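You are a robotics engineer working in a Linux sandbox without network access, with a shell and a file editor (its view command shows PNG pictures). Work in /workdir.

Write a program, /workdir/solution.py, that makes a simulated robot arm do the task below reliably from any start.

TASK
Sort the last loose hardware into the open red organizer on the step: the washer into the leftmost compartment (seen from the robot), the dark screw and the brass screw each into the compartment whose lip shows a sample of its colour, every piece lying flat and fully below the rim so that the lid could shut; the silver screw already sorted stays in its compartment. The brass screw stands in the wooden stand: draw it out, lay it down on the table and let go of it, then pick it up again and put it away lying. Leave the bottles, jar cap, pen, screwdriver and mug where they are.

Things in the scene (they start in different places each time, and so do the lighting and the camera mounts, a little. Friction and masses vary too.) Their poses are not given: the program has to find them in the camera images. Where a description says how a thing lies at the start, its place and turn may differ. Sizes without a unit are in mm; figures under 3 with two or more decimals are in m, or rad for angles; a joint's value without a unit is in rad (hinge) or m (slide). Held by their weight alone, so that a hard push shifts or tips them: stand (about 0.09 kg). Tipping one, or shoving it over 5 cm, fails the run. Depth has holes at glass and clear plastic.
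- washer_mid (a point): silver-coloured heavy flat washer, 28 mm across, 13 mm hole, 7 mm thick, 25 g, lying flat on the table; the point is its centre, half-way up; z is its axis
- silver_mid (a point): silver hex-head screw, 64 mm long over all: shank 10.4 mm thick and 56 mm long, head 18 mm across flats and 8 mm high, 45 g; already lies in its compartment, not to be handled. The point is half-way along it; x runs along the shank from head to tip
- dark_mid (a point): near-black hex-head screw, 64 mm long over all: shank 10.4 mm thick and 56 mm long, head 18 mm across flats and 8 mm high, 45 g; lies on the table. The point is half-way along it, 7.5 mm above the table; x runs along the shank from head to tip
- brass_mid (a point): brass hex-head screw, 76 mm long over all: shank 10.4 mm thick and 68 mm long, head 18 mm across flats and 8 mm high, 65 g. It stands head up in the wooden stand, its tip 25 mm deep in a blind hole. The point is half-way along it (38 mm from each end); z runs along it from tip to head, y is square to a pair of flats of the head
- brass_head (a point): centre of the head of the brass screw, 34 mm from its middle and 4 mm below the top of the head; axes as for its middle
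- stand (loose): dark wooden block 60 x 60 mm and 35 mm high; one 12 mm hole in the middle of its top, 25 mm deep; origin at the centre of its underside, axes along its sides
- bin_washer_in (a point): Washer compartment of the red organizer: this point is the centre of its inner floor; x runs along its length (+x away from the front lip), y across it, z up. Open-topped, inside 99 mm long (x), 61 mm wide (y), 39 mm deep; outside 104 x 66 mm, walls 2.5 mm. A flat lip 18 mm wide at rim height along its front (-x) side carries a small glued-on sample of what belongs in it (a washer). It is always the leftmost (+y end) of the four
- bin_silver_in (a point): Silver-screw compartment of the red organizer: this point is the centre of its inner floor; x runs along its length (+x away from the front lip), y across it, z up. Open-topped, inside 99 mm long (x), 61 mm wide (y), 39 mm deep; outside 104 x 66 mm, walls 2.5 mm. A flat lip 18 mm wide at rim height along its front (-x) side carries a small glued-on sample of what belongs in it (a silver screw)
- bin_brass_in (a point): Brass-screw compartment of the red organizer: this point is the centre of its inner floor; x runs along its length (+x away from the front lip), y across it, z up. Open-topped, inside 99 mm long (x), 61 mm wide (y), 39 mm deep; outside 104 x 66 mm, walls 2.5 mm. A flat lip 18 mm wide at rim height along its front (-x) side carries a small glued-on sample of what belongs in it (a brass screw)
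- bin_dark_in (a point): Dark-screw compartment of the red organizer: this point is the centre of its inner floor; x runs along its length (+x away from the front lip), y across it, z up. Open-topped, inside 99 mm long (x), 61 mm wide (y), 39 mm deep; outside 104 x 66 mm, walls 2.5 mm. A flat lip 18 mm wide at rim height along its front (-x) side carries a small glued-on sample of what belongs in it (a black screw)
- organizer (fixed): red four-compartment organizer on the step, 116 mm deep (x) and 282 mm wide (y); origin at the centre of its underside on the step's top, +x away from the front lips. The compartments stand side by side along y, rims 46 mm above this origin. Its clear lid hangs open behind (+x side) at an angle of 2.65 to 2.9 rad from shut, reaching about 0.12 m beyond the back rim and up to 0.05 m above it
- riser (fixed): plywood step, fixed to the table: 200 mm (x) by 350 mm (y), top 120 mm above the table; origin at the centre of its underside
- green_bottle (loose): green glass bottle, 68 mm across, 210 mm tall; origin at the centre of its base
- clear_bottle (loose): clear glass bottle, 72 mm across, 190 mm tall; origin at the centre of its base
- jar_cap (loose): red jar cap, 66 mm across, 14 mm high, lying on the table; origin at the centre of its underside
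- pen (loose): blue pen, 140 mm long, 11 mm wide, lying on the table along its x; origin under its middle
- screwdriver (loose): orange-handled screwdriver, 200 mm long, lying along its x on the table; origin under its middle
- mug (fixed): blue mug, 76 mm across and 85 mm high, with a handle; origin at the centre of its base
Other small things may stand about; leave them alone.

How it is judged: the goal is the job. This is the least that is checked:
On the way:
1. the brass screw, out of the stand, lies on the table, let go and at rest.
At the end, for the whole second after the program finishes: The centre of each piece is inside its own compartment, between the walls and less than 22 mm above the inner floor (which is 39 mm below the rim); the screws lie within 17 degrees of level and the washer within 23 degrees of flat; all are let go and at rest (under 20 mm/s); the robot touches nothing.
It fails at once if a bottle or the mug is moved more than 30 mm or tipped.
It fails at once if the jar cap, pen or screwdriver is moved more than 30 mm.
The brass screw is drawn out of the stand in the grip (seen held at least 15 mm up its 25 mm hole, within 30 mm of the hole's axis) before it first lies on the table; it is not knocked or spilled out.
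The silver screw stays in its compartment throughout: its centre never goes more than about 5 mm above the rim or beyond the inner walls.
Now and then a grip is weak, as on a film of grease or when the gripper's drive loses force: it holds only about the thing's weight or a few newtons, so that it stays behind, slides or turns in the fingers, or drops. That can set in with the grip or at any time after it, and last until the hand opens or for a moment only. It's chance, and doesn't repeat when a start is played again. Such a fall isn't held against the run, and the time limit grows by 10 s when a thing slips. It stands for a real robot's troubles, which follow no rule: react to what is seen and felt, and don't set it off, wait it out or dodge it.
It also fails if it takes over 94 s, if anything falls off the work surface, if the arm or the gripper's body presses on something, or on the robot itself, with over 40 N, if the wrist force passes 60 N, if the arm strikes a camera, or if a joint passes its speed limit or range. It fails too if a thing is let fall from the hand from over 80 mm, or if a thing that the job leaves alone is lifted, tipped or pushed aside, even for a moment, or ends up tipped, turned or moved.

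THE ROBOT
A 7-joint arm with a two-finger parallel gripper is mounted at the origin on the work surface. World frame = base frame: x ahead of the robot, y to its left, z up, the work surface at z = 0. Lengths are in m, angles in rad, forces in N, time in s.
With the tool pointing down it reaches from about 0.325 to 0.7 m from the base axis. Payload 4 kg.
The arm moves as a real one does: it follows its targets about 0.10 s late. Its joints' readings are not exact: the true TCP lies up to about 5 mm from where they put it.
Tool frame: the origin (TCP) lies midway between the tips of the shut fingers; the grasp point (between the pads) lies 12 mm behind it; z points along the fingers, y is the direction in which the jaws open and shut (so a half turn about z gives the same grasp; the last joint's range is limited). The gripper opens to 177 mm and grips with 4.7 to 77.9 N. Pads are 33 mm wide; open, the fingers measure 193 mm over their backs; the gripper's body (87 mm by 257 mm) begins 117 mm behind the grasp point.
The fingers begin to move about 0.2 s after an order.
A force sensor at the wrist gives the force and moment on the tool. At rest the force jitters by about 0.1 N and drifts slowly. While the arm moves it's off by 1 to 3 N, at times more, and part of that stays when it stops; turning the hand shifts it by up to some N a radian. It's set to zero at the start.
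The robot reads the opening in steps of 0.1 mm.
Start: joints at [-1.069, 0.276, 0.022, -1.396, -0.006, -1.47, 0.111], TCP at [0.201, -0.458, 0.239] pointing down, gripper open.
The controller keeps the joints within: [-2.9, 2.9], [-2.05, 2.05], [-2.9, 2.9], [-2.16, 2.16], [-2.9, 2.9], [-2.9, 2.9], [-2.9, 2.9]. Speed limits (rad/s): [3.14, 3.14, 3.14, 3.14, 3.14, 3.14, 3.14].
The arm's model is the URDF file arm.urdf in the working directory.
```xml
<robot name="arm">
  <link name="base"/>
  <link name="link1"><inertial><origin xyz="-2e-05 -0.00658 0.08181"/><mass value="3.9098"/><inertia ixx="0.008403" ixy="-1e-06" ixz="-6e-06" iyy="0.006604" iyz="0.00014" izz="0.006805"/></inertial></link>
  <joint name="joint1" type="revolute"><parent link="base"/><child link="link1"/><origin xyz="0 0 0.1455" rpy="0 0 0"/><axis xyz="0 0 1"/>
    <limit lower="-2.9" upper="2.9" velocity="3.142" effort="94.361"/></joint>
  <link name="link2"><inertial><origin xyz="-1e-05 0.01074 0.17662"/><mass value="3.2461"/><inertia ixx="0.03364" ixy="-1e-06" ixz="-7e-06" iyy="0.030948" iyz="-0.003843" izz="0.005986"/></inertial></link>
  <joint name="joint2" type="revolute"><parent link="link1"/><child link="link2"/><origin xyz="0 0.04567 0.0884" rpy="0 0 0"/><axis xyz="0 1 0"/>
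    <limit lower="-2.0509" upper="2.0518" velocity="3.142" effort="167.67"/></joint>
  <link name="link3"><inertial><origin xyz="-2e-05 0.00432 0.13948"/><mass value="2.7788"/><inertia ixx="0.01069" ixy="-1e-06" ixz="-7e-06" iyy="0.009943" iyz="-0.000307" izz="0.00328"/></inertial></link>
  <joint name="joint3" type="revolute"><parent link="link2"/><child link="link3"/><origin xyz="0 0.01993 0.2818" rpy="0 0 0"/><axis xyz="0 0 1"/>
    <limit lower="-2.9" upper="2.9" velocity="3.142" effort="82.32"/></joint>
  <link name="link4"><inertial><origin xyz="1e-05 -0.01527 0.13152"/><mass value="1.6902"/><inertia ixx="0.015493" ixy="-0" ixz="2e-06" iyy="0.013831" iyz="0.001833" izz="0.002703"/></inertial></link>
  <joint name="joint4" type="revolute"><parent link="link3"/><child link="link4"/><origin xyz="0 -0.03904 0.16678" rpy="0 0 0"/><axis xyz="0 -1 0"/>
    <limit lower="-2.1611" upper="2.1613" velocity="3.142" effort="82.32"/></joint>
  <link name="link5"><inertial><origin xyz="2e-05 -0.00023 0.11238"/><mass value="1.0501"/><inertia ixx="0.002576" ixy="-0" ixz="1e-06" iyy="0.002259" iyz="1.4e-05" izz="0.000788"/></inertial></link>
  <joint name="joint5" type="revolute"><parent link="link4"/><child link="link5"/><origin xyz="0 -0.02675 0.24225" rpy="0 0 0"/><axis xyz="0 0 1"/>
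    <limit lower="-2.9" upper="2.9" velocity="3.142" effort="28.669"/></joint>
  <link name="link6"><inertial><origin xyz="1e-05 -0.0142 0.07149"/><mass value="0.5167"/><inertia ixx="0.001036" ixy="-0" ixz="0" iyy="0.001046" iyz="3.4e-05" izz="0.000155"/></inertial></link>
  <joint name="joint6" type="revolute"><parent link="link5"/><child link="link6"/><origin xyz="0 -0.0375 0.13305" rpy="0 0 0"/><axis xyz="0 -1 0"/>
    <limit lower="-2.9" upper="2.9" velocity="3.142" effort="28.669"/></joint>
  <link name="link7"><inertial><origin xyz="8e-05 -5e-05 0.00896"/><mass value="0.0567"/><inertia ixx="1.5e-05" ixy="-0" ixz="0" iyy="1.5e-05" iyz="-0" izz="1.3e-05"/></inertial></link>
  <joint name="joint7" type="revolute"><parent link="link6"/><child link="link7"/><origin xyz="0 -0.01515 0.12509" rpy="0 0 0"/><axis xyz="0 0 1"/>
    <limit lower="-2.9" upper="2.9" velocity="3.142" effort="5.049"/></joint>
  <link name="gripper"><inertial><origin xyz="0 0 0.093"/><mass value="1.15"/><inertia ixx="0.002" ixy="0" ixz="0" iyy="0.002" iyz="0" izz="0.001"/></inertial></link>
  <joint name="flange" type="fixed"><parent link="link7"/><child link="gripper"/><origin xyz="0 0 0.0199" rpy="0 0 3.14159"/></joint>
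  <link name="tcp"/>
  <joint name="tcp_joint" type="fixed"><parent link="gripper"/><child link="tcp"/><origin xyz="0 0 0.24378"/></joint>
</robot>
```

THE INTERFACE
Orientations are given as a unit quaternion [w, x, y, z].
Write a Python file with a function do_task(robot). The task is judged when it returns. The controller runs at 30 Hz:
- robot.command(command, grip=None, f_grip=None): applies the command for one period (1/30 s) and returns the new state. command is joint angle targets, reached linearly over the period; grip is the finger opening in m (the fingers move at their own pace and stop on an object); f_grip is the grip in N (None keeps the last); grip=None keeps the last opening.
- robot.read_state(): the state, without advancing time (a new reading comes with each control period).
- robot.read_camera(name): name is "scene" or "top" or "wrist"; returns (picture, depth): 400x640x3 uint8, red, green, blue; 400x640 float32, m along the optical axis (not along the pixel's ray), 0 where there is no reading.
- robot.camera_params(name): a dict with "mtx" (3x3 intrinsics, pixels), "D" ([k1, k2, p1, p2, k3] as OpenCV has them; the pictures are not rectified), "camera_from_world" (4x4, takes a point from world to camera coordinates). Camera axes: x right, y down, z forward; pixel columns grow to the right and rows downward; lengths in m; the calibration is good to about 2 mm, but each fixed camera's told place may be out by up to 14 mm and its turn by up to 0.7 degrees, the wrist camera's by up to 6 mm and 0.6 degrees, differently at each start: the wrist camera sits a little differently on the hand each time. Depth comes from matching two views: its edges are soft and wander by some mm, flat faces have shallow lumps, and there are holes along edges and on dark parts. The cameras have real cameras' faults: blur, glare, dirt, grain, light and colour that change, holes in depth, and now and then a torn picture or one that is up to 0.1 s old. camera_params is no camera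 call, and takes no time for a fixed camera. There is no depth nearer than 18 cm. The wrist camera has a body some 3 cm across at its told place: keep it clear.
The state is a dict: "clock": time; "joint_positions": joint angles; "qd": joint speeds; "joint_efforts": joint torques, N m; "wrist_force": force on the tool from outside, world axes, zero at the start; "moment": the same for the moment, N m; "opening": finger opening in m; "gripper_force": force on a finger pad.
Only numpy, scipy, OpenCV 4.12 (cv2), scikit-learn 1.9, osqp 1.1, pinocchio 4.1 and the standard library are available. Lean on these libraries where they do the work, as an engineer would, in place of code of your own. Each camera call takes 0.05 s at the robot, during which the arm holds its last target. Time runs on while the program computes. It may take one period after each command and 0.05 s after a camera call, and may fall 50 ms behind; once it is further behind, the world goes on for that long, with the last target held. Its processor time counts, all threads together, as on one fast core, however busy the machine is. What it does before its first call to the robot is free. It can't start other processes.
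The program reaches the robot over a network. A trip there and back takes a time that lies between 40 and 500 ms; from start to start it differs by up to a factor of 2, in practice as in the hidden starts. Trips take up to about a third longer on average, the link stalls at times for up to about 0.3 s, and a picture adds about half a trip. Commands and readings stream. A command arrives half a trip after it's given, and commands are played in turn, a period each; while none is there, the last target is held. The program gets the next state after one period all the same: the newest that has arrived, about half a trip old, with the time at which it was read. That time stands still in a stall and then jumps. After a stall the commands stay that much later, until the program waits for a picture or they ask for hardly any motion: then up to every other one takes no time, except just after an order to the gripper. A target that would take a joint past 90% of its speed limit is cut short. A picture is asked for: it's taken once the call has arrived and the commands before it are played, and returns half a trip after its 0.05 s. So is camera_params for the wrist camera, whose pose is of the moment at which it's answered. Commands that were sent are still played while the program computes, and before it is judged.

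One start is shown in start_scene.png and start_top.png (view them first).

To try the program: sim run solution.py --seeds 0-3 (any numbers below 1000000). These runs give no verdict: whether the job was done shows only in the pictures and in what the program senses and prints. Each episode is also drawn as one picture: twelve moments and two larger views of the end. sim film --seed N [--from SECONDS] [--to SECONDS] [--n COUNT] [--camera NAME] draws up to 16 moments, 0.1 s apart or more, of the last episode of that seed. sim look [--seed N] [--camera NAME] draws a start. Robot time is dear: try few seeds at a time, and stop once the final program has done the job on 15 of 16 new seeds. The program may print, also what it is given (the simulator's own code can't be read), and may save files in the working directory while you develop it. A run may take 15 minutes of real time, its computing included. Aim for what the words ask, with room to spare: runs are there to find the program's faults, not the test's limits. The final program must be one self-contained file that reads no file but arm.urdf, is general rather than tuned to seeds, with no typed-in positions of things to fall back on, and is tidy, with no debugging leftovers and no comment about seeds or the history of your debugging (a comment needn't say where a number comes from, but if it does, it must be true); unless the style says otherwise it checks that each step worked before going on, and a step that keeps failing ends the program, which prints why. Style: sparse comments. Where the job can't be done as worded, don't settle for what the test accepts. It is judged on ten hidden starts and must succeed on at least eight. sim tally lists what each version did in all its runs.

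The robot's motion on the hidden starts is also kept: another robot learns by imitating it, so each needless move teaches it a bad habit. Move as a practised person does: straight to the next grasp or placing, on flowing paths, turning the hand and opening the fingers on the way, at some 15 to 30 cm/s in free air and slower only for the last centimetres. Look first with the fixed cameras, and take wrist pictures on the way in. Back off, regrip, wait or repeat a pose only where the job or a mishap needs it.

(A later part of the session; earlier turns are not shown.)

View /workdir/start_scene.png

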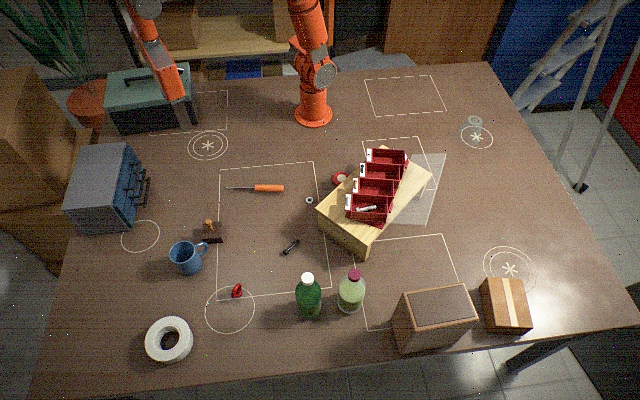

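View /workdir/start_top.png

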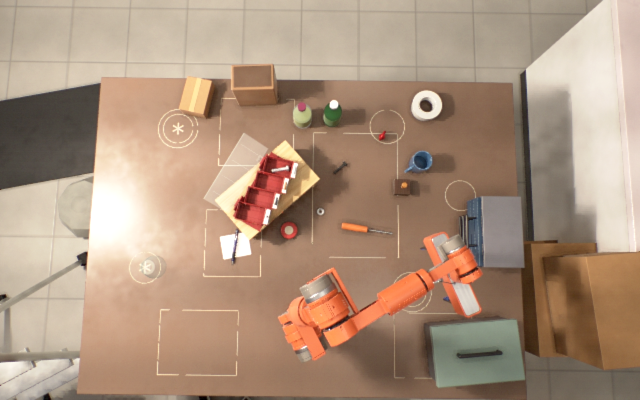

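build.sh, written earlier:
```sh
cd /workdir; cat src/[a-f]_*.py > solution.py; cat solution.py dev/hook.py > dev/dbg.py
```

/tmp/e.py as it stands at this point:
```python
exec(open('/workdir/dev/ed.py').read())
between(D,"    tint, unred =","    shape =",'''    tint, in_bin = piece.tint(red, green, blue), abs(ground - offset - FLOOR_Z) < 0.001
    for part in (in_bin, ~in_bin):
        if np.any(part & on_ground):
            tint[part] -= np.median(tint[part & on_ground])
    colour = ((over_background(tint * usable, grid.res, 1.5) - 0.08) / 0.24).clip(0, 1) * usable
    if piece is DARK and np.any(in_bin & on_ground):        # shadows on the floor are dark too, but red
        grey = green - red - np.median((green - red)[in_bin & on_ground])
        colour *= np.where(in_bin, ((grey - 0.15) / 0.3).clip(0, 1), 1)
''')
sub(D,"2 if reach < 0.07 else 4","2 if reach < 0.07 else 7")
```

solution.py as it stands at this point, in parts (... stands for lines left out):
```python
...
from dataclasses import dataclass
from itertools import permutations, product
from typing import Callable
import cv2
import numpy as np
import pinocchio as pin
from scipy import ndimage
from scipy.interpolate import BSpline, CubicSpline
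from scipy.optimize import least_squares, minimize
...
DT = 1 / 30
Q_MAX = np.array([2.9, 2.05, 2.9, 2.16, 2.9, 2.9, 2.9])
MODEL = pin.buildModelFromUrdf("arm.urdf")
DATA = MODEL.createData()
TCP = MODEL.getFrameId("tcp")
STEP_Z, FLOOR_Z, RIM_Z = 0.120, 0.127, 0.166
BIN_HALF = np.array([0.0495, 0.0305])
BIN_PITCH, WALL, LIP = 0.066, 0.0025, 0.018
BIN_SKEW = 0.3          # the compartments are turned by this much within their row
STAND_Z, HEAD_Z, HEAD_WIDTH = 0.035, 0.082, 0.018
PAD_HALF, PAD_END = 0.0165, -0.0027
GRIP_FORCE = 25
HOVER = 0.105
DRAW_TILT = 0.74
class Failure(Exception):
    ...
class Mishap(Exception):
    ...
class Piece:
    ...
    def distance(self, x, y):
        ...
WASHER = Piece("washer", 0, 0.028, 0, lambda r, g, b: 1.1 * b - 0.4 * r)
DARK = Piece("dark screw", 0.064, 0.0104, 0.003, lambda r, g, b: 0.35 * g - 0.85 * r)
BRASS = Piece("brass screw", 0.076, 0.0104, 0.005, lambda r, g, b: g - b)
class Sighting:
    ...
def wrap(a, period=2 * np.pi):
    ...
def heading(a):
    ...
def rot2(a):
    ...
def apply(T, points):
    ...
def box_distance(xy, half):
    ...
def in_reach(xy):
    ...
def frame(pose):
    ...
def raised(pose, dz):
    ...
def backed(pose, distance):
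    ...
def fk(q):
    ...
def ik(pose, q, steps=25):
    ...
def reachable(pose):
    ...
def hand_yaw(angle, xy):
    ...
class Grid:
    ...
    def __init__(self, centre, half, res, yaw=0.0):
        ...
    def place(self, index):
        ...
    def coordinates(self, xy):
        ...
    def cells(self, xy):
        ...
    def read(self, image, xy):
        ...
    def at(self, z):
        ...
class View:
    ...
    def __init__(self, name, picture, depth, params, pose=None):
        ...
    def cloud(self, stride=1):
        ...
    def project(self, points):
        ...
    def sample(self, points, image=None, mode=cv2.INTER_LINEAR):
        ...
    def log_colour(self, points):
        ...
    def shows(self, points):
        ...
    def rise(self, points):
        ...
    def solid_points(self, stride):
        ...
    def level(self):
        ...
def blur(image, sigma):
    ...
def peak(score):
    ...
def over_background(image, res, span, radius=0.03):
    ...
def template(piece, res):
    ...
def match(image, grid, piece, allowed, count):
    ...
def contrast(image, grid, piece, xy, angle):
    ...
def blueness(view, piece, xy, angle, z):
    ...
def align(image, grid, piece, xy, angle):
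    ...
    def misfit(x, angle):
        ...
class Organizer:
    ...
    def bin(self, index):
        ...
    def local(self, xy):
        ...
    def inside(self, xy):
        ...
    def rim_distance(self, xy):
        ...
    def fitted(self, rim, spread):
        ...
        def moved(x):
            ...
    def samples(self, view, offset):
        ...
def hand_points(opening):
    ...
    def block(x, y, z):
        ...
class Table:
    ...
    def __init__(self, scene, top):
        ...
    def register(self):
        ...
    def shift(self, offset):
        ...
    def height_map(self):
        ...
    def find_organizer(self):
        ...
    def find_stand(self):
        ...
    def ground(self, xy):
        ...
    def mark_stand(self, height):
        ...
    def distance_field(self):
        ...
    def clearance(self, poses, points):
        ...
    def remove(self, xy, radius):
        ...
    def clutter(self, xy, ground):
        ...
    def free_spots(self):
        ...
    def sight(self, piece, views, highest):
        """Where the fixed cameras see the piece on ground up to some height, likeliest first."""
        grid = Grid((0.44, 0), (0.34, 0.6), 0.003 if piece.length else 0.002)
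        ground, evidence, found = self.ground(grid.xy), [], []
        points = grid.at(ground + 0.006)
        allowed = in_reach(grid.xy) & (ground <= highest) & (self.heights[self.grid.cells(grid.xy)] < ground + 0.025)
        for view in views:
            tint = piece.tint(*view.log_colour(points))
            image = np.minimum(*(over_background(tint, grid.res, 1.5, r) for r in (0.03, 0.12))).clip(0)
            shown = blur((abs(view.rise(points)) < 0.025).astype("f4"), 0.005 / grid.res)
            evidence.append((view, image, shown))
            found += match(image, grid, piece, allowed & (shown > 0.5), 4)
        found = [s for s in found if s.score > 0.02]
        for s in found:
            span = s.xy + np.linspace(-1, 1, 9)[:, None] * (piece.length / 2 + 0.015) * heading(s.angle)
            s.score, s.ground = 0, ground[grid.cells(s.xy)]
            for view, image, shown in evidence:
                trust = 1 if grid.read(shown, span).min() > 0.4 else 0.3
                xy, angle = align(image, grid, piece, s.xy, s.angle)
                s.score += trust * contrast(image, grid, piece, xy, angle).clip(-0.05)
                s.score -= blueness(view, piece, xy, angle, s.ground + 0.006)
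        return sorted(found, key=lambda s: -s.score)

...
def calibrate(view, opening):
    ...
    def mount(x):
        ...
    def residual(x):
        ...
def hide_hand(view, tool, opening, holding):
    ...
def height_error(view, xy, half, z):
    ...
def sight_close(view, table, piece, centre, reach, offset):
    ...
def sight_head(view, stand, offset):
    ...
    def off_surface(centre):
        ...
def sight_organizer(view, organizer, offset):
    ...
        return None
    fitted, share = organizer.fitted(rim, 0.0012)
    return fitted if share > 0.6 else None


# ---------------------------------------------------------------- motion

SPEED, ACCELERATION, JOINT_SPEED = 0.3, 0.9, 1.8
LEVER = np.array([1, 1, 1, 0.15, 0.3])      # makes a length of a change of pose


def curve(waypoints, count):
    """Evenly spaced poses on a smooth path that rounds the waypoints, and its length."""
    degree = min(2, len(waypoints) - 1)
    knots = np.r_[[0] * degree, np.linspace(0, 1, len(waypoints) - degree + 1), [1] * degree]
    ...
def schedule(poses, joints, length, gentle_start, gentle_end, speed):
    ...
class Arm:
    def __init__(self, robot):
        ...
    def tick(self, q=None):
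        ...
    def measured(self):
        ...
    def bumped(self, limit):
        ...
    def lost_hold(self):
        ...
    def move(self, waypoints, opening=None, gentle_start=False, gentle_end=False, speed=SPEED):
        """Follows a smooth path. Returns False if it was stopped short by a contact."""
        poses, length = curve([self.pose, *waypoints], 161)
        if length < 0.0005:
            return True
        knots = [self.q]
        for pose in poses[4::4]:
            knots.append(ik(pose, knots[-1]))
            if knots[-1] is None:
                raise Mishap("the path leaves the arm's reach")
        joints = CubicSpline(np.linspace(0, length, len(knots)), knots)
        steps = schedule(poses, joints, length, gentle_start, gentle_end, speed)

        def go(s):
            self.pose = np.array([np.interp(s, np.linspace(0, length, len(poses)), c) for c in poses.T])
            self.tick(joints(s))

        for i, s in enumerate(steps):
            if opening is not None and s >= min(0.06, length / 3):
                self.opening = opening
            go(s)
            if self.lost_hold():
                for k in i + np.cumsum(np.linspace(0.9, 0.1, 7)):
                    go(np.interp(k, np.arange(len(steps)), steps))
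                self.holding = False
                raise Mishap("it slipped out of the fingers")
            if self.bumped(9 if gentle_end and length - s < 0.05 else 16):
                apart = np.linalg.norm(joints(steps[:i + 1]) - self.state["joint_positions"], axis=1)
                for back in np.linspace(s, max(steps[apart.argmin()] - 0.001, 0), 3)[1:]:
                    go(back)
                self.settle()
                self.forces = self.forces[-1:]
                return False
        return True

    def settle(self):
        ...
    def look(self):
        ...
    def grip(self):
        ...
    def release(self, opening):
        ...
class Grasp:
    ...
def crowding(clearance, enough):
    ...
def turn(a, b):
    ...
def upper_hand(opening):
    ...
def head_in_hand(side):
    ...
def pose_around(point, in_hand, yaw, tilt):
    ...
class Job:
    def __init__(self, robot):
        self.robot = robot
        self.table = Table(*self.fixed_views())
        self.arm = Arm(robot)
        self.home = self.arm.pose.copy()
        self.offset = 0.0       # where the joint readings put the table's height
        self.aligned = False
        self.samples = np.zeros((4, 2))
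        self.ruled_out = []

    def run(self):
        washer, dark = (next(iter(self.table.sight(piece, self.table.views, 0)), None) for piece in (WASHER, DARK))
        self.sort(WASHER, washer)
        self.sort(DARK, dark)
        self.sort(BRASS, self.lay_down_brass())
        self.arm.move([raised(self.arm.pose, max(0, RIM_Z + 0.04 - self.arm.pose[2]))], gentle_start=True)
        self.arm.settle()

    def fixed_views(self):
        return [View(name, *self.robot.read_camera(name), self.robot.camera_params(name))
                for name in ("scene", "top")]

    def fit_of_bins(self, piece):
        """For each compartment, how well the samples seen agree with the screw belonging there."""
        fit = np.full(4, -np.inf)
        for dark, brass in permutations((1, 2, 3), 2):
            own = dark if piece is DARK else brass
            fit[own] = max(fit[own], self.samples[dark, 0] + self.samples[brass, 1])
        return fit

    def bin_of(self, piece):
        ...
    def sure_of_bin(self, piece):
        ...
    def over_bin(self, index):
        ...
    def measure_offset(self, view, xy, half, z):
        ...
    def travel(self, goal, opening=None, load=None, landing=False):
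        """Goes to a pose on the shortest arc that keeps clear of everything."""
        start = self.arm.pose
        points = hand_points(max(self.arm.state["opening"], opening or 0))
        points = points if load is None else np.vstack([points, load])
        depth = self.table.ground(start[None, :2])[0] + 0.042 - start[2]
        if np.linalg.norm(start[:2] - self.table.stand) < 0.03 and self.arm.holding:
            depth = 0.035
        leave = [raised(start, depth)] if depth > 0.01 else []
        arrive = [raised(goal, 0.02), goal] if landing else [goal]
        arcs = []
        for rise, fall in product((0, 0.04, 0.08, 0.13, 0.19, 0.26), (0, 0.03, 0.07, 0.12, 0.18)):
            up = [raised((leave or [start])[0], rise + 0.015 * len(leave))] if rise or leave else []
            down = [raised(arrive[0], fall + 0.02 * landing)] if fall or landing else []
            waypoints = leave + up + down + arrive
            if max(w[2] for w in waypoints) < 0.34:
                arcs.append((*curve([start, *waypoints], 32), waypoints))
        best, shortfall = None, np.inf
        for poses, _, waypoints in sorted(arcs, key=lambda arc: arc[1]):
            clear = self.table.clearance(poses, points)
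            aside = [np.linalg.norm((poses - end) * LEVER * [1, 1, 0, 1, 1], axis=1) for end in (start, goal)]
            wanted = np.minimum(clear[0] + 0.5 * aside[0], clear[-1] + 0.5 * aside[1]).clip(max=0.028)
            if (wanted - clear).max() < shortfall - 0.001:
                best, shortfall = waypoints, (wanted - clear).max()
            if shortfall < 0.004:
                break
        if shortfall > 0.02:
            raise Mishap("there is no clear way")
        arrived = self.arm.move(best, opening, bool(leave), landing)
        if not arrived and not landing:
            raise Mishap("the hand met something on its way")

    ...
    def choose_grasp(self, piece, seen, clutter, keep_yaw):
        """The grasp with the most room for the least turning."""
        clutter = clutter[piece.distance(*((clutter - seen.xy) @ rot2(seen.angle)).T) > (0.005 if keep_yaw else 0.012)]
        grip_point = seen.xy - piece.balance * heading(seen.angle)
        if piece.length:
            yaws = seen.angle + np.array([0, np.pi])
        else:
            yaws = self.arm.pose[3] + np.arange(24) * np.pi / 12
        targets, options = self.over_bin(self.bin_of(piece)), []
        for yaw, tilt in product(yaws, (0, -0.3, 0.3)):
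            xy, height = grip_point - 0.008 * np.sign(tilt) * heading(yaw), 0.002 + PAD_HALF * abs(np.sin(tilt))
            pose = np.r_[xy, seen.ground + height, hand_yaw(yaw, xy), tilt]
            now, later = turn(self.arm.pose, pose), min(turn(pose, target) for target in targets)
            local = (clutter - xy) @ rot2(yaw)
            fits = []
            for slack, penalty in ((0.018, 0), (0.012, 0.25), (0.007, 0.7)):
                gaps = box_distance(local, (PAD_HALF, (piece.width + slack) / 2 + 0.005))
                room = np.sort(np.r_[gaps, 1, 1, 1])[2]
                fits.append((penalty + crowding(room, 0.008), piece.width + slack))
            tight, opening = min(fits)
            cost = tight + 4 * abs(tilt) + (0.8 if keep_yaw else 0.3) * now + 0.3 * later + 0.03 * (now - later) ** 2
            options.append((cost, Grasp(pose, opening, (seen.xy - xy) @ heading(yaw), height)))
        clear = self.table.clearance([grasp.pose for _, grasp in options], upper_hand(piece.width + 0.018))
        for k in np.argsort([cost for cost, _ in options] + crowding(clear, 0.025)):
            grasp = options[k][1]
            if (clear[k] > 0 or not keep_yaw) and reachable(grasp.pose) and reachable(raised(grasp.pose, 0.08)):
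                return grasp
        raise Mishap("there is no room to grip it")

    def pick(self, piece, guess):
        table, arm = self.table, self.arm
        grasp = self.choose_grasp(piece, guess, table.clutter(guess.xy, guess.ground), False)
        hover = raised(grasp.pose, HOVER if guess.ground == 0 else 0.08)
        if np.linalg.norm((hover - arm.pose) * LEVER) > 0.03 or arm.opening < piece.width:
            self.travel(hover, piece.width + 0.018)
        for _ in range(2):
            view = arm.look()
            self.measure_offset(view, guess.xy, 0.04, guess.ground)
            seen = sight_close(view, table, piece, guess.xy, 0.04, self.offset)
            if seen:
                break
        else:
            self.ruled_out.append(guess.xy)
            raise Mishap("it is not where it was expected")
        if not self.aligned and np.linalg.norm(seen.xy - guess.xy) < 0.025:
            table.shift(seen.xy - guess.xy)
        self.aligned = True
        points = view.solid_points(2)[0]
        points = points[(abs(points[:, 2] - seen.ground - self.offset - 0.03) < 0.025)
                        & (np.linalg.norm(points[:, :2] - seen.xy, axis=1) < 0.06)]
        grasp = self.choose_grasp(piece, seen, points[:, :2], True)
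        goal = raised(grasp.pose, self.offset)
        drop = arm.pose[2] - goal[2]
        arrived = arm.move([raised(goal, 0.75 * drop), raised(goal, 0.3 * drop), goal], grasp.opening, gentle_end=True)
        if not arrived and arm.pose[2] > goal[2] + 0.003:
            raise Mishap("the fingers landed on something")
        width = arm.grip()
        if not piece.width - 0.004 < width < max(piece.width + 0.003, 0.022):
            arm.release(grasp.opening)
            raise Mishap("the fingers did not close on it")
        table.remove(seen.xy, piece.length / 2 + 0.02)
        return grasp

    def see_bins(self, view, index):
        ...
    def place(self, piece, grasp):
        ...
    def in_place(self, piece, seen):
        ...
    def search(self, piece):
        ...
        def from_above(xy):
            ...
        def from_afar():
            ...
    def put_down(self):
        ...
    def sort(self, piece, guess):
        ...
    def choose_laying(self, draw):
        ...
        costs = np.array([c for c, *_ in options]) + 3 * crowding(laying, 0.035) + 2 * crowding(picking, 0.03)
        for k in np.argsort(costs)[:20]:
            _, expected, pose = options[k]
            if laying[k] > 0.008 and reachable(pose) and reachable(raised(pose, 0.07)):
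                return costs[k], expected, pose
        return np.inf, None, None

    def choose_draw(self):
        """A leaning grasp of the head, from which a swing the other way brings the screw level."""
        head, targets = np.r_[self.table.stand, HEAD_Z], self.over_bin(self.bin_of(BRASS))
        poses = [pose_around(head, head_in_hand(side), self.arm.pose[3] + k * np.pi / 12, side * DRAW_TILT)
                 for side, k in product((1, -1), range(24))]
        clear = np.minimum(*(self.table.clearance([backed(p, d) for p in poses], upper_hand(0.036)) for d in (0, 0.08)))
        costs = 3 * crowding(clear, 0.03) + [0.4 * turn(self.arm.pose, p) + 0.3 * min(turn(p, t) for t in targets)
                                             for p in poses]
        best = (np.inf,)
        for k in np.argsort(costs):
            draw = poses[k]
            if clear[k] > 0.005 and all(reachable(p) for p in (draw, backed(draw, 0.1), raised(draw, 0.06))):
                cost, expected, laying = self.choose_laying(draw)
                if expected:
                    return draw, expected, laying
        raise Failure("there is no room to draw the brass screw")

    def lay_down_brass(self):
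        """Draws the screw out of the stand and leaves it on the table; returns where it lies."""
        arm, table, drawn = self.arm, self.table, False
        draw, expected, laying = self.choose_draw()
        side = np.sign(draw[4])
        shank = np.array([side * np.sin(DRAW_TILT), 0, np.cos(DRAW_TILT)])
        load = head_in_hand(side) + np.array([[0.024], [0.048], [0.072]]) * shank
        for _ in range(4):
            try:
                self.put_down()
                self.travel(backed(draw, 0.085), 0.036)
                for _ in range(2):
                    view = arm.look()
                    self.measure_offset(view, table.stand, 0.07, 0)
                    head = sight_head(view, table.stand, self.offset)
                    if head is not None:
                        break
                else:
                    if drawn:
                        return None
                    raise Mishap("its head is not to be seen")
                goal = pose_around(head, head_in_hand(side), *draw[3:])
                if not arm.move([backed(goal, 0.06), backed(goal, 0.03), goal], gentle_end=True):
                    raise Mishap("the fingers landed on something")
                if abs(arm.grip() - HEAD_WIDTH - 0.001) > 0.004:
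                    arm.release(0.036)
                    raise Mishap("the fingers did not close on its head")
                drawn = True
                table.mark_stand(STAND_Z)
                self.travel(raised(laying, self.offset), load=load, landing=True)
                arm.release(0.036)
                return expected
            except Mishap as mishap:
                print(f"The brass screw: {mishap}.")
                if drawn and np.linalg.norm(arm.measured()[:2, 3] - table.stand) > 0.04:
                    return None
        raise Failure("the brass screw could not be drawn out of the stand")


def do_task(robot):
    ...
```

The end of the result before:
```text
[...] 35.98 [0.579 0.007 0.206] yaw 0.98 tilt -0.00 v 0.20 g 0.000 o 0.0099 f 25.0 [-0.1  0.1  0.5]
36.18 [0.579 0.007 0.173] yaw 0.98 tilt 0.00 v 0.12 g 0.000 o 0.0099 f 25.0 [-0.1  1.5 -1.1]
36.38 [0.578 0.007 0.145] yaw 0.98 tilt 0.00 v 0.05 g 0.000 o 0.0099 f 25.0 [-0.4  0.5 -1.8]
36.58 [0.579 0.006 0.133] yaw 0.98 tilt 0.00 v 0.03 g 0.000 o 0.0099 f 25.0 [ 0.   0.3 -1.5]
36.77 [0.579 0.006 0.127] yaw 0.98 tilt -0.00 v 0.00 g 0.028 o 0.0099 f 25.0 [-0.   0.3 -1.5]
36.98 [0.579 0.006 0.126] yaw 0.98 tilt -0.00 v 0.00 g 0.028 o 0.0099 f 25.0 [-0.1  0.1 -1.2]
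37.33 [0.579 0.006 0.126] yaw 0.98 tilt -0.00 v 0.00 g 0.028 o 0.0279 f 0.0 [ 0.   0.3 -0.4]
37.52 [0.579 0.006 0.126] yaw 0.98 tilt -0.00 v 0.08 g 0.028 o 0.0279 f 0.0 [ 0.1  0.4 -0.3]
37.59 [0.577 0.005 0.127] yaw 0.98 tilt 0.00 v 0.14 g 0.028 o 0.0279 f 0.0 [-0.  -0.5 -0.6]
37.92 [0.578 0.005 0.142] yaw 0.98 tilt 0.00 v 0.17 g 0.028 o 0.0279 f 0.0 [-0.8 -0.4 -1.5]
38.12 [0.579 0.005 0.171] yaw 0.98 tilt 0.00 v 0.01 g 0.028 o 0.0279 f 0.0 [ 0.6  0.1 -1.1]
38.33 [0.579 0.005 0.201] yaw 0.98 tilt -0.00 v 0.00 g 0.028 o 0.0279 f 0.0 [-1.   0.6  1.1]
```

```bash
cd /workdir; cat > /tmp/e.py <<'E'
exec(open('/workdir/dev/ed.py').read())
sub(C,"        found = [s for s in found if s.score > 0.02]\n","        found = [s for s in found if s.score > 0.02 and np.linalg.norm(s.xy - self.stand) > 0.047]\n")
between(D,"    if piece is DARK and","    shape =",'''    if piece is DARK and np.any(in_bin & on_ground):        # shadows on the floor are dark too, but red
        light, grey = (c - np.median(c[in_bin & on_ground]) for c in (red, green - red))
        colour[in_bin] = (((grey - 0.12) / 0.3).clip(0, 1) * ((0.1 - light) / 0.2).clip(0, 1) * usable)[in_bin]
''')
sub(E,"SPEED, ACCELERATION, JOINT_SPEED = 0.3, 0.9, 1.8","SPEED, ACCELERATION, JOINT_SPEED = 0.3, 0.8, 1.8")
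sub(E,"LEVER = np.array([1, 1, 1, 0.15, 0.3])","LEVER = np.array([1, 1, 1, 0.15, 0.25])")
sub(E,"        if length < 0.0005:\n","        if length < 0.0005:\n            self.opening = opening or self.opening\n")
sub(F,"+ 0.042 - start[2]","+ (0.03 if in_bin else 0.018) - start[2]")
sub(F,"        depth = self.table.ground(start[None, :2])[0] +","        ground = self.table.ground(start[None, :2])[0]\n        in_bin = ground == FLOOR_Z\n        depth = ground +")
sub(F,"            depth = 0.035\n","            depth = 0.02\n")
sub(F,"if depth > 0.01 else []","if depth > 0.003 else []")
sub(F,"rise + 0.015 * len(leave)","rise + 0.045 * len(leave)")
sub(F,"fall + 0.02 * landing","fall + 0.035 * landing")
sub(F,"raised(goal, 0.02), goal]","raised(goal, 0.012), goal]")
sub(F,'''        washer, dark = (next(iter(self.table.sight(piece, self.table.views, 0)), None) for piece in (WASHER, DARK))
        self.sort(WASHER, washer)
        self.sort(DARK, dark)
''','''        washers, screws = (self.table.sight(piece, self.table.views, 0) for piece in (WASHER, DARK))
        self.sort(WASHER, next(iter(washers), None))
        self.sort(DARK, self.likeliest_screw(screws))
''')
sub(F,"    def fit_of_bins",'''    def likeliest_screw(self, sightings):
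        """Settles any doubt that the fixed cameras leave with the first wrist picture."""
        best = next(iter(sightings), None)
        rivals = [s.score for s in sightings if np.linalg.norm(s.xy - best.xy) > 0.02]
        if self.first_view and (not best or best.score < max([0.1, *rivals]) + 0.2):
            return sight_close(self.first_view, self.table, DARK, self.first_view.pose[:2, 3], 0.3, self.offset) or best
        return best

    def fit_of_bins''')
sub(F,"        self.aligned = False\n","        self.first_view = None\n")
sub(F,'''        if not self.aligned and np.linalg.norm(seen.xy - guess.xy) < 0.025:
            table.shift(seen.xy - guess.xy)
        self.aligned = True
''','''        if not self.first_view and np.linalg.norm(seen.xy - guess.xy) < 0.025:
            table.shift(seen.xy - guess.xy)
        self.first_view = self.first_view or view
''')
sub(F,"            if (clear[k] > 0 or not keep_yaw) and reachable","            if clear[k] > 0 and reachable")
E
python /tmp/e.py; sh dev/build.sh;export OMP_NUM_THREADS=1; python dev/replay.py 17668 34066 62547|grep dark|cut -c1-100; sim run dev/dbg.py --seeds 20-27 > /tmp/o.txt; cat > dev/brief.py <<'E'
import sys,re
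for l in open(sys.argv[1]):
    l=re.sub(r'array|, dtype=float32|\(forces smoothed.*limit\)','',l.rstrip());l=re.sub(r' +',' ',l)
    if 'lies in its' in l or 'printed' in l or 'drawn, pic' in l:continue
    if len(sys.argv)>2:
        m=re.search(r"sight_close.*\('(0\.\d+|1\.00)'",l)
        if m and float(m.group(1))>.55 and ', 0.04,' in l+'' or m and float(m.group(1))>.55 and ', 0.025,' in l:continue
        if 'see_bins (True' in l and ', 0, ' not in l or 'choose_draw' in l or 'sight_head ((' in l or re.search(r'grip \(0.0(09|1[07]|2[56]).*25.0',l):continue
        m=re.search(r'choose_grasp.* 0\. \]\), 0.0(46|28), \(\[(.*)\]',l)
        if m and float(m.group(2))>.015:continue
    print(l)
E
python dev/brief.py /tmp/o.txt
```

```text
17668 6 dark screw 0.04 0.65 (0.72, array([ 0.5721, -0.2177])) [0.68, 0.72] [0 0 0 0 0]
17668 8 dark screw 0.025 None (0.66, array([0.4434, 0.3145])) [0.66] [ 0 21 34 26  9]
17668 9 dark screw 0.06 None (0.7, array([0.4433, 0.3152])) [0.7, 0.45] [0 0 0 0 4]
17668 9 dark screw 0.26 None (0.76, array([0.4434, 0.3151])) [0.76, -0.24, 0.46, 0.05, -0.29, -0.02,
17668 12 dark screw 0.04 None None [-0.07, 0.17] None
17668 13 dark screw 0.04 None None [-0.06, -0.1] None
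17668 14 dark screw 0.06 None None [0.13, 0.08] None
17668 14 dark screw 0.26 None None [0.2, 0.13, -0.21, 0.19, 0.0, 0.03, 0.02] None
17668 17 dark screw 0.06 0.4 (0.74, array([0.4464, 0.3187])) [0.74, 0.73] [0 0 0 0 2]
34066 6 dark screw 0.04 None None [0.47, 0.46] None
34066 7 dark screw 0.04 None None [0.51, 0.09] None
34066 8 dark screw 0.06 None None [0.22, 0.01] None
34066 8 dark screw 0.26 None None [-0.42, -0.24, 0.47, 0.12, 0.33, 0.09, 0.01] None
34066 11 dark screw 0.06 None None [0.05, -0.22] None
34066 11 dark screw 0.26 None None [-0.12, 0.08, -0.0, 0.16, -0.6, -0.02, -0.12] None
34066 14 dark screw 0.04 0.75 (0.75, array([ 0.4539, -0.0491])) [0.75, 0.71] [0 0 1 0 0]
34066 16 dark screw 0.025 0.81 (0.69, array([0.5043, 0.1935])) [0.69] [ 0  0 52 31 16]
62547 6 dark screw 0.04 0.63 (0.63, array([ 0.3817, -0.317 ])) [0.63, 0.61] [0 0 0 0 0]
62547 8 dark screw 0.025 0.35 (0.43, array([0.4949, 0.1073])) [0.43] [ 0  4 46 33 14]
seed 20: ran (39.63 s, 0.9 s of it while the program computed)
 peaks : {'wrist_N': 8.22, 'joint_speed': 0.4}
 3.3 sight_close ('washer', 0.04, 'off -3.8', ('1.00', ([ 0.409, -0.218]), ([-4.5043, -1.0109]), '0.00', 0.0))
 3.3 choose_grasp (([ 0.409 , -0.218 , 0.002 , -0.1065, 0. ]), 0.046, ([0.04]))
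 5.0 grip (0.02664, 25.0)
 8.2 see_bins (True, 0, 'off -5.0', [[-0.8, -0.8, 1.0], [0.8, -1.0, -1.0]])
 10.2 sight_close ('washer', 0.025, 'off -5.0', ('0.66', ([0.4963, 0.2819]), ([0.5168, 1.0009]), '0.00', 0.127))
 13.5 sight_close ('dark screw', 0.04, 'off -4.6', ('0.57', ([ 0.5289, -0.1492]), ([-5.5626, 3.1329]), '6.09', 0.0))
 13.5 choose_grasp (([ 0.526 , -0.1486, 0.002 , -0.1922, 0. ]), 0.028, ([0.04]))
 15.2 grip (0.009879, 25.0)
 18.2 see_bins (True, 3, 'off -5.7', [[-1.6, -1.7, 1.0], [1.3, -2.0, -1.0]])
 19.9 sight_close ('dark screw', 0.025, 'off -5.7', ('0.74', ([0.6612, 0.1694]), ([ 0.2387, -0.787 ]), '1.30', 0.127))
 20.0 choose_draw (([ 0.5891, -0.2818, 0.0704, 0.5072, -0.74 ]), ([ 0.5042, -0.1534, 0.013 , 0.9072, 0.74 ]))
 23.4 sight_head (([ 0.5911, -0.2827, 0.0766]), ([ 0.5986, -1.717 ]))
 25.1 grip (0.018315, 25.0)
 30.6 sight_close ('brass screw', 0.04, 'off -4.1', ('0.79', ([ 0.4938, -0.1734]), ([ 3.3384, -2.4305]), '4.02', 0.0))
 30.6 choose_grasp (([ 0.497 , -0.1696, 0.002 , 0.8812, 0. ]), 0.028, ([0.04]))
 32.3 grip (0.009879, 25.0)
 35.6 see_bins (True, 1, 'off -4.8', [[-1.6, -1.7, 1.0], [1.3, -2.0, -1.0]])
 37.2 sight_close ('brass screw', 0.025, 'off -4.8', ('0.59', ([0.5508, 0.2436]), ([-0.2021, -0.4103]), '4.43', 0.127))
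 38.2 key 84429
seed 21: stopped at 0.37 s: the program stopped with an error, or used up its computing time (0.37 s, 0.13 s of it while the program computed)
 peaks : {'wrist_N': 0.63, 'joint_speed': 0.0}
 Traceback (most recent call last):
 File "/workdir/dev/dbg.py", line 1229, in do_task
 J=jobs[0];pickle.dump(dict(log=spy.log,pics=spy.pics,ev=spy.ev,lens=J.arm.lens,mount=J.arm.mount),open('/workdir/data/run_%d.pkl'%key,'wb'))
 ~~~~^^^
 IndexError: list index out of range
 0.3 Stopped: the organizer is not to be seen.
 0.3 key 38680
seed 22: ran (39.17 s, 1.01 s of it while the program computed)
 peaks : {'wrist_N': 3.43, 'joint_speed': 0.44}
 4.1 sight_close ('washer', 0.04, 'off -3.7', ('0.99', ([ 0.5675, -0.1458]), ([6.9977, 1.4965]), '0.00', 0.0))
 4.1 choose_grasp (([ 0.5675, -0.1458, 0.002 , 0.9408, 0. ]), 0.046, ([0.0246]))
 6.0 grip (0.026085, 25.0)
 9.1 see_bins (True, 0, 'off -3.4', [[1.0, -0.3, -0.7], [-0.9, 1.0, -1.0]])
 10.9 sight_close ('washer', 0.025, 'off -3.4', ('0.96', ([0.4294, 0.2022]), ([0., 0.]), '0.00', 0.127))
 13.6 sight_close ('dark screw', 0.04, 'off -3.3', ('0.78', ([ 0.4924, -0.0971]), ([ 6.2917, -1.5055]), '4.93', 0.0))
 13.6 choose_grasp (([ 0.4918, -0.0942, 0.002 , 1.793 , 0. ]), 0.028, ([0.01]))
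 15.2 grip (0.009879, 25.0)
 18.1 see_bins (True, 1, 'off -3.9', [[1.0, -0.3, -0.7], [-0.9, 1.0, -1.0]])
 19.9 sight_close ('dark screw', 0.025, 'off -3.9', ('0.64', ([0.4856, 0.1666]), ([-0.2799, 0.1795]), '4.48', 0.127))
 20.0 choose_draw (([ 0.5156, -0.3543, 0.0704, 0.542 , -0.74 ]), ([ 0.4461, -0.257 , 0.013 , 0.542 , 0.74 ]))
 23.5 sight_head (([ 0.5161, -0.3536, 0.0787]), ([-0.9179, -0.0959]))
 25.1 grip (0.018315, 25.0)
 30.3 sight_close ('brass screw', 0.04, 'off -3.3', ('0.75', ([ 0.4271, -0.2723]), ([ 0.1042, -3.8412]), '3.63', 0.0))
 30.3 choose_grasp (([ 0.4315, -0.27 , 0.002 , 0.4872, 0. ]), 0.028, ([0.04]))
 32.0 grip (0.009879, 25.0)
 35.1 see_bins (True, 2, 'off -4.0', [[2.0, -0.3, -0.7], [-1.9, 1.0, -1.0]])
 36.8 sight_close ('brass screw', 0.025, 'off -4.0', ('0.51', ([0.542 , 0.1321]), ([-0.2095, 0.6972]), '4.46', 0.127))
 37.8 key 32616
seed 23: ran (43.9 s, 0.94 s of it while the program computed)
 peaks : {'wrist_N': 12.92, 'joint_speed': 0.63}
 4.0 sight_close ('washer', 0.04, 'off -3.0', ('0.99', ([ 0.609 , -0.1236]), ([4.4992, 4.987 ]), '0.00', 0.0))
 4.0 choose_grasp (([ 0.609 , -0.1236, 0.002 , -0.1064, 0. ]), 0.046, ([0.04]))
 5.7 grip (0.026529, 25.0)
 9.3 see_bins (True, 0, 'off -3.8', [[-0.1, 0.4, -0.9], [-0.9, -0.8, 1.0]])
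 11.5 sight_close ('washer', 0.025, 'off -3.8', ('0.80', ([0.4434, 0.4217]), ([0.0069, 1.5013]), '0.00', 0.127))
 15.1 sight_close ('dark screw', 0.04, 'off -2.9', ('0.82', ([ 0.5573, -0.0427]), ([1.0537, 4.5187]), '3.31', 0.0))
 15.1 choose_grasp (([ 0.5603, -0.0422, 0.002 , 0.1693, 0. ]), 0.028, ([0.04]))
 16.8 grip (0.009879, 25.0)
 20.2 see_bins (True, 0, 'off -3.6', [[-0.8, 0.8, -1.8], [-1.9, -1.6, 2.0]])
 21.4 see_bins (True, 2, 'off -3.1', [[-1.8, 0.8, -1.8], [-2.8, -1.6, 2.0]])
 23.2 sight_close ('dark screw', 0.025, 'off -3.1', ('0.62', ([0.5284, 0.3188]), ([0.6156, 2.1921]), '4.15', 0.127))
 23.2 choose_draw (([ 0.5029, -0.1904, 0.0704, 0.2239, -0.74 ]), ([ 0.4919, 0.021 , 0.013 , -0.6761, 0.74 ]))
 26.8 sight_head (([ 0.5049, -0.1918, 0.0789]), ([ 0.3908, -1.7938]))
 28.4 grip (0.019092, 25.0)
 34.4 sight_close ('brass screw', 0.04, 'off -2.2', ('0.44', ([0.4725, 0.0343]), ([-1.992 , -0.6479]), '2.48', 0.0))
 34.4 choose_grasp (([ 0.4764, 0.0313, 0.002 , -0.6653, 0. ]), 0.028, ([0.01]))
 36.1 grip (0.009879, 25.0)
 39.2 see_bins (True, 3, 'off -3.7', [[-2.8, 0.9, -1.8], [-3.8, -2.1, 2.0]])
 41.4 sight_close ('brass screw', 0.025, 'off -3.7', ('0.76', ([0.571 , 0.2652]), ([ 1.1045, -0.0154]), '4.15', 0.127))
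 42.5 key 62360
seed 24: ran (41.26 s, 0.91 s of it while the program computed)
 peaks : {'wrist_N': 5.31, 'joint_speed': 0.44}
 3.8 sight_close ('washer', 0.04, 'off -3.7', ('0.86', ([ 0.4395, -0.122 ]), ([ 0., -11.]), '0.00', 0.0))
 3.8 choose_grasp (([ 0.4395, -0.122 , 0.002 , 0.1554, 0. ]), 0.046, ([0.04]))
 5.5 grip (0.026751, 25.0)
 8.3 see_bins (True, 0, 'off -4.9', [[0.0, -1.0, -1.0], [-0.7, 0.5, -1.0]])
 10.3 sight_close ('washer', 0.025, 'off -4.9', ('0.70', ([0.5249, 0.3046]), ([0.5013, 0.0069]), '0.00', 0.127))
 13.7 sight_close ('dark screw', 0.04, 'off -4.6', ('0.75', ([ 0.5444, -0.1671]), ([-0.8152, -9.7076]), '3.18', 0.0))
 13.7 choose_grasp (([ 0.5474, -0.167 , 0.002 , 0.0383, 0. ]), 0.028, ([0.0343]))
 15.4 grip (0.009879, 25.0)
 18.5 see_bins (True, 1, 'off -5.7', [[0.0, -1.0, -1.0], [-0.7, 0.5, -1.0]])
 20.2 sight_close ('dark screw', 0.025, 'off -5.7', ('0.63', ([0.5723, 0.2567]), ([-0.9895, -2.4149]), '1.12', 0.127))
 20.3 choose_draw (([ 0.5835, -0.2515, 0.0704, 0.3474, -0.74 ]), ([ 0.4771, -0.1349, 0.013 , 1.2474, 0.74 ]))
 24.4 sight_head (([ 0.5865, -0.2509, 0.077 ]), ([1.5441, 0.0847]))
 26.0 grip (0.017871, 25.0)
 32.2 sight_close ('brass screw', 0.04, 'off -3.9', ('0.74', ([ 0.4736, -0.1569]), ([ 3.5707, -0.9402]), '4.38', 0.0))
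 32.2 choose_grasp (([ 0.4752, -0.1522, 0.002 , 1.2337, 0. ]), 0.028, ([0.04]))
 33.9 grip (0.009879, 25.0)
 36.9 see_bins (True, 2, 'off -5.7', [[-0.4, -1.0, -1.0], [-1.5, 0.5, -1.0]])
 38.6 sight_close ('brass screw', 0.025, 'off -5.7', ('0.57', ([0.6218, 0.2129]), ([-0.5313, -1.7344]), '4.29', 0.127))
 39.9 key 25907
seed 25: ran (40.94 s, 1.16 s of it while the program computed)
 peaks : {'wrist_N': 5.33, 'joint_speed': 0.42}
 4.1 sight_close ('washer', 0.04, 'off -3.9', ('0.99', ([ 0.5415, -0.1575]), ([ 1., -4.]), '0.00', 0.0))
 4.1 choose_grasp (([ 0.5415, -0.1575, 0.002 , 0.6789, 0. ]), 0.046, ([0.0378]))
 5.8 grip (0.026862, 25.0)
 8.8 see_bins (True, 0, 'off -3.8', [[-0.0, -1.0, -0.9], [-0.8, -1.0, 1.0]])
 10.7 sight_close ('washer', 0.025, 'off -3.8', ('0.92', ([0.5094, 0.1458]), ([0.4921, 0.0006]), '0.00', 0.127))
 10.8 sight_close ('dark screw', 0.3, 'off -3.8', ('0.83', ([ 0.5873, -0.2644]), ([ -12.6523, -160.9896]), '2.30', 0.0))
 14.5 sight_close ('dark screw', 0.04, 'off -4.7', ('0.64', ([ 0.5884, -0.2625]), ([1.1317, 1.8851]), '2.30', 0.0))
 14.5 choose_grasp (([ 0.5904, -0.2647, 0.002 , -0.8465, 0. ]), 0.028, ([0.04]))
 16.2 grip (0.009879, 25.0)
 19.4 see_bins (True, 1, 'off -5.0', [[-0.0, -1.0, -0.9], [-0.8, -1.0, 1.0]])
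 21.1 sight_close ('dark screw', 0.025, 'off -5.0', ('0.71', ([0.559 , 0.1005]), ([-0.4633, -1.9932]), '4.33', 0.127))
 21.2 choose_draw (([ 0.5795, -0.3596, 0.0704, 0.4079, -0.74 ]), ([ 0.4864, -0.3079, 0.013 , 0.8079, 0.74 ]))
 24.4 sight_head (([ 0.587 , -0.3535, 0.0777]), ([5.9563, 5.4807]))
 26.1 grip (0.017538, 25.0)
 31.5 sight_close ('brass screw', 0.04, 'off -4.0', ('0.76', ([ 0.4749, -0.3267]), ([ 3.8886, -2.6666]), '3.91', 0.0))
 31.5 choose_grasp (([ 0.4785, -0.3232, 0.002 , 0.7641, 0. ]), 0.028, ([0.04]))
 33.2 grip (0.009879, 25.0)
 36.5 see_bins (True, 3, 'off -5.4', [[0.6, -1.9, -0.9], [-1.5, -2.0, 1.0]])
 38.4 sight_close ('brass screw', 0.025, 'off -5.4', ('0.73', ([0.6621, 0.017 ]), ([-0.5449, -2.0751]), '4.32', 0.127))
 39.6 key 45960
seed 26: ran (38.74 s, 0.85 s of it while the program computed)
 peaks : {'wrist_N': 5.92, 'joint_speed': 0.58}
 3.5 sight_close ('washer', 0.04, 'off -2.4', ('0.99', ([ 0.4355, -0.124 ]), ([ 5.5026, -1.0003]), '0.00', 0.0))
 3.5 choose_grasp (([ 0.4355, -0.124 , 0.002 , -0.1064, 0. ]), 0.046, ([0.04]))
 5.2 grip (0.02664, 25.0)
 8.1 see_bins (True, 0, 'off -3.8', [[-0.8, 0.6, -0.9], [0.1, -1.0, -1.0]])
 10.0 sight_close ('washer', 0.025, 'off -3.8', ('0.99', ([0.4456, 0.3471]), ([0., 1.]), '0.00', 0.127))
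 13.0 sight_close ('dark screw', 0.04, 'off -2.7', ('0.50', ([ 0.4793, -0.0087]), ([ 5.8198, -1.0075]), '4.92', 0.0))
 13.0 choose_grasp (([ 0.4787, -0.0058, 0.002 , 1.7751, 0. ]), 0.028, ([0.0321]))
 14.7 grip (0.009879, 25.0)
 17.5 see_bins (True, 2, 'off -4.1', [[-1.6, 0.6, -1.8], [0.3, -1.0, -2.0]])
 19.2 sight_close ('dark screw', 0.025, 'off -4.1', ('0.82', ([0.5507, 0.2647]), ([-0.0785, -0.4176]), '4.37', 0.127))
 19.3 choose_draw (([ 0.5191, -0.2217, 0.0704, 0.4518, -0.74 ]), ([ 0.4456, -0.1113, 0.013 , 0.4518, 0.74 ]))
 22.7 sight_head (([ 0.521 , -0.2161, 0.0788]), ([0.4683, 4.8925]))
 24.3 grip (0.01776, 25.0)
 29.8 sight_close ('brass screw', 0.04, 'off -2.6', ('0.50', ([ 0.423 , -0.1177]), ([-2.4754, 3.3407]), '3.65', 0.0))
 29.8 choose_grasp (([ 0.4274, -0.1152, 0.002 , 0.505 , 0. ]), 0.028, ([0.04]))
 31.6 grip (0.009879, 25.0)
 34.6 see_bins (True, 1, 'off -3.5', [[-1.6, 0.6, -1.8], [0.3, -1.0, -2.0]])
 36.4 sight_close ('brass screw', 0.025, 'off -3.5', ('0.54', ([0.4984, 0.3054]), ([-0.0518, -0.34 ]), '4.36', 0.127))
 37.4 key 41766
seed 27: ran (45.21 s, 0.91 s of it while the program computed)
 peaks : {'wrist_N': 2.63, 'joint_speed': 0.57}
 3.4 sight_close ('washer', 0.04, 'off -3.0', ('0.95', ([ 0.3993, -0.204 ]), ([-8.1518, -9.5023]), '0.00', 0.0))
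 3.4 choose_grasp (([ 0.3993, -0.204 , 0.002 , -0.1064, 0. ]), 0.046, ([0.04]))
 5.1 grip (0.026529, 25.0)
 6.0 The washer: it slipped out of the fingers.
 7.0 sight_close ('washer', 0.06, 'off -3.0', ('0.92', ([ 0.3959, -0.2032]), ([ -7.5018, -18.0031]), '0.00', 0.0))
 7.1 sight_close ('washer', 0.04, 'off -2.7', ('0.93', ([ 0.3959, -0.2032]), ([0., 0.]), '0.00', 0.0))
 7.1 choose_grasp (([ 0.3959, -0.2032, 0.002 , -0.0676, 0. ]), 0.046, ([0.04]))
 8.9 grip (0.026085, 25.0)
 12.5 see_bins (True, 0, 'off -4.3', [[-0.6, 1.0, -0.8], [-1.0, -1.0, 1.0]])
 14.6 sight_close ('washer', 0.025, 'off -4.3', ('0.99', ([0.5278, 0.3337]), ([ 0.4991, -0.0025]), '0.00', 0.127))
 17.8 sight_close ('dark screw', 0.04, 'off -3.4', ('0.58', ([ 0.4975, -0.1611]), ([-8.437 , -7.2436]), '3.69', 0.0))
 17.8 choose_grasp (([ 0.5 , -0.1595, 0.002 , 0.553 , 0. ]), 0.028, ([0.04]))
 19.6 grip (0.009879, 25.0)
 22.6 see_bins (True, 2, 'off -5.1', [[-1.5, 1.0, -0.8], [-2.0, -1.0, 1.0]])
 24.4 sight_close ('dark screw', 0.025, 'off -5.1', ('0.84', ([0.619 , 0.2372]), ([-1.4338, -2.3672]), '4.23', 0.127))
 24.5 choose_draw (([ 0.5653, -0.25 , 0.0704, 0.2987, -0.74 ]), ([ 0.4832, -0.1729, 0.013 , 0.2987, 0.74 ]))
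 28.3 sight_head (([ 0.5654, -0.2488, 0.0782]), ([-1.4245, 0.7107]))
 30.0 grip (0.018981, 25.0)
 35.7 sight_close ('brass screw', 0.04, 'off -3.2', ('0.72', ([ 0.4627, -0.1792]), ([0.8241, 0.319 ]), '3.43', 0.0))
 35.8 choose_grasp (([ 0.4675, -0.1777, 0.002 , 0.2925, 0. ]), 0.028, ([0.04]))
 37.9 grip (0.009879, 25.0)
 40.9 see_bins (True, 3, 'off -3.2', [[-2.5, 1.6, -0.8], [-3.0, -2.0, 1.0]])
 42.6 sight_close ('brass screw', 0.025, 'off -3.2', ('0.74', ([0.6653, 0.1903]), ([-1.3452, -1.7477]), '4.23', 0.127))
 43.8 key 62663
8 run
```

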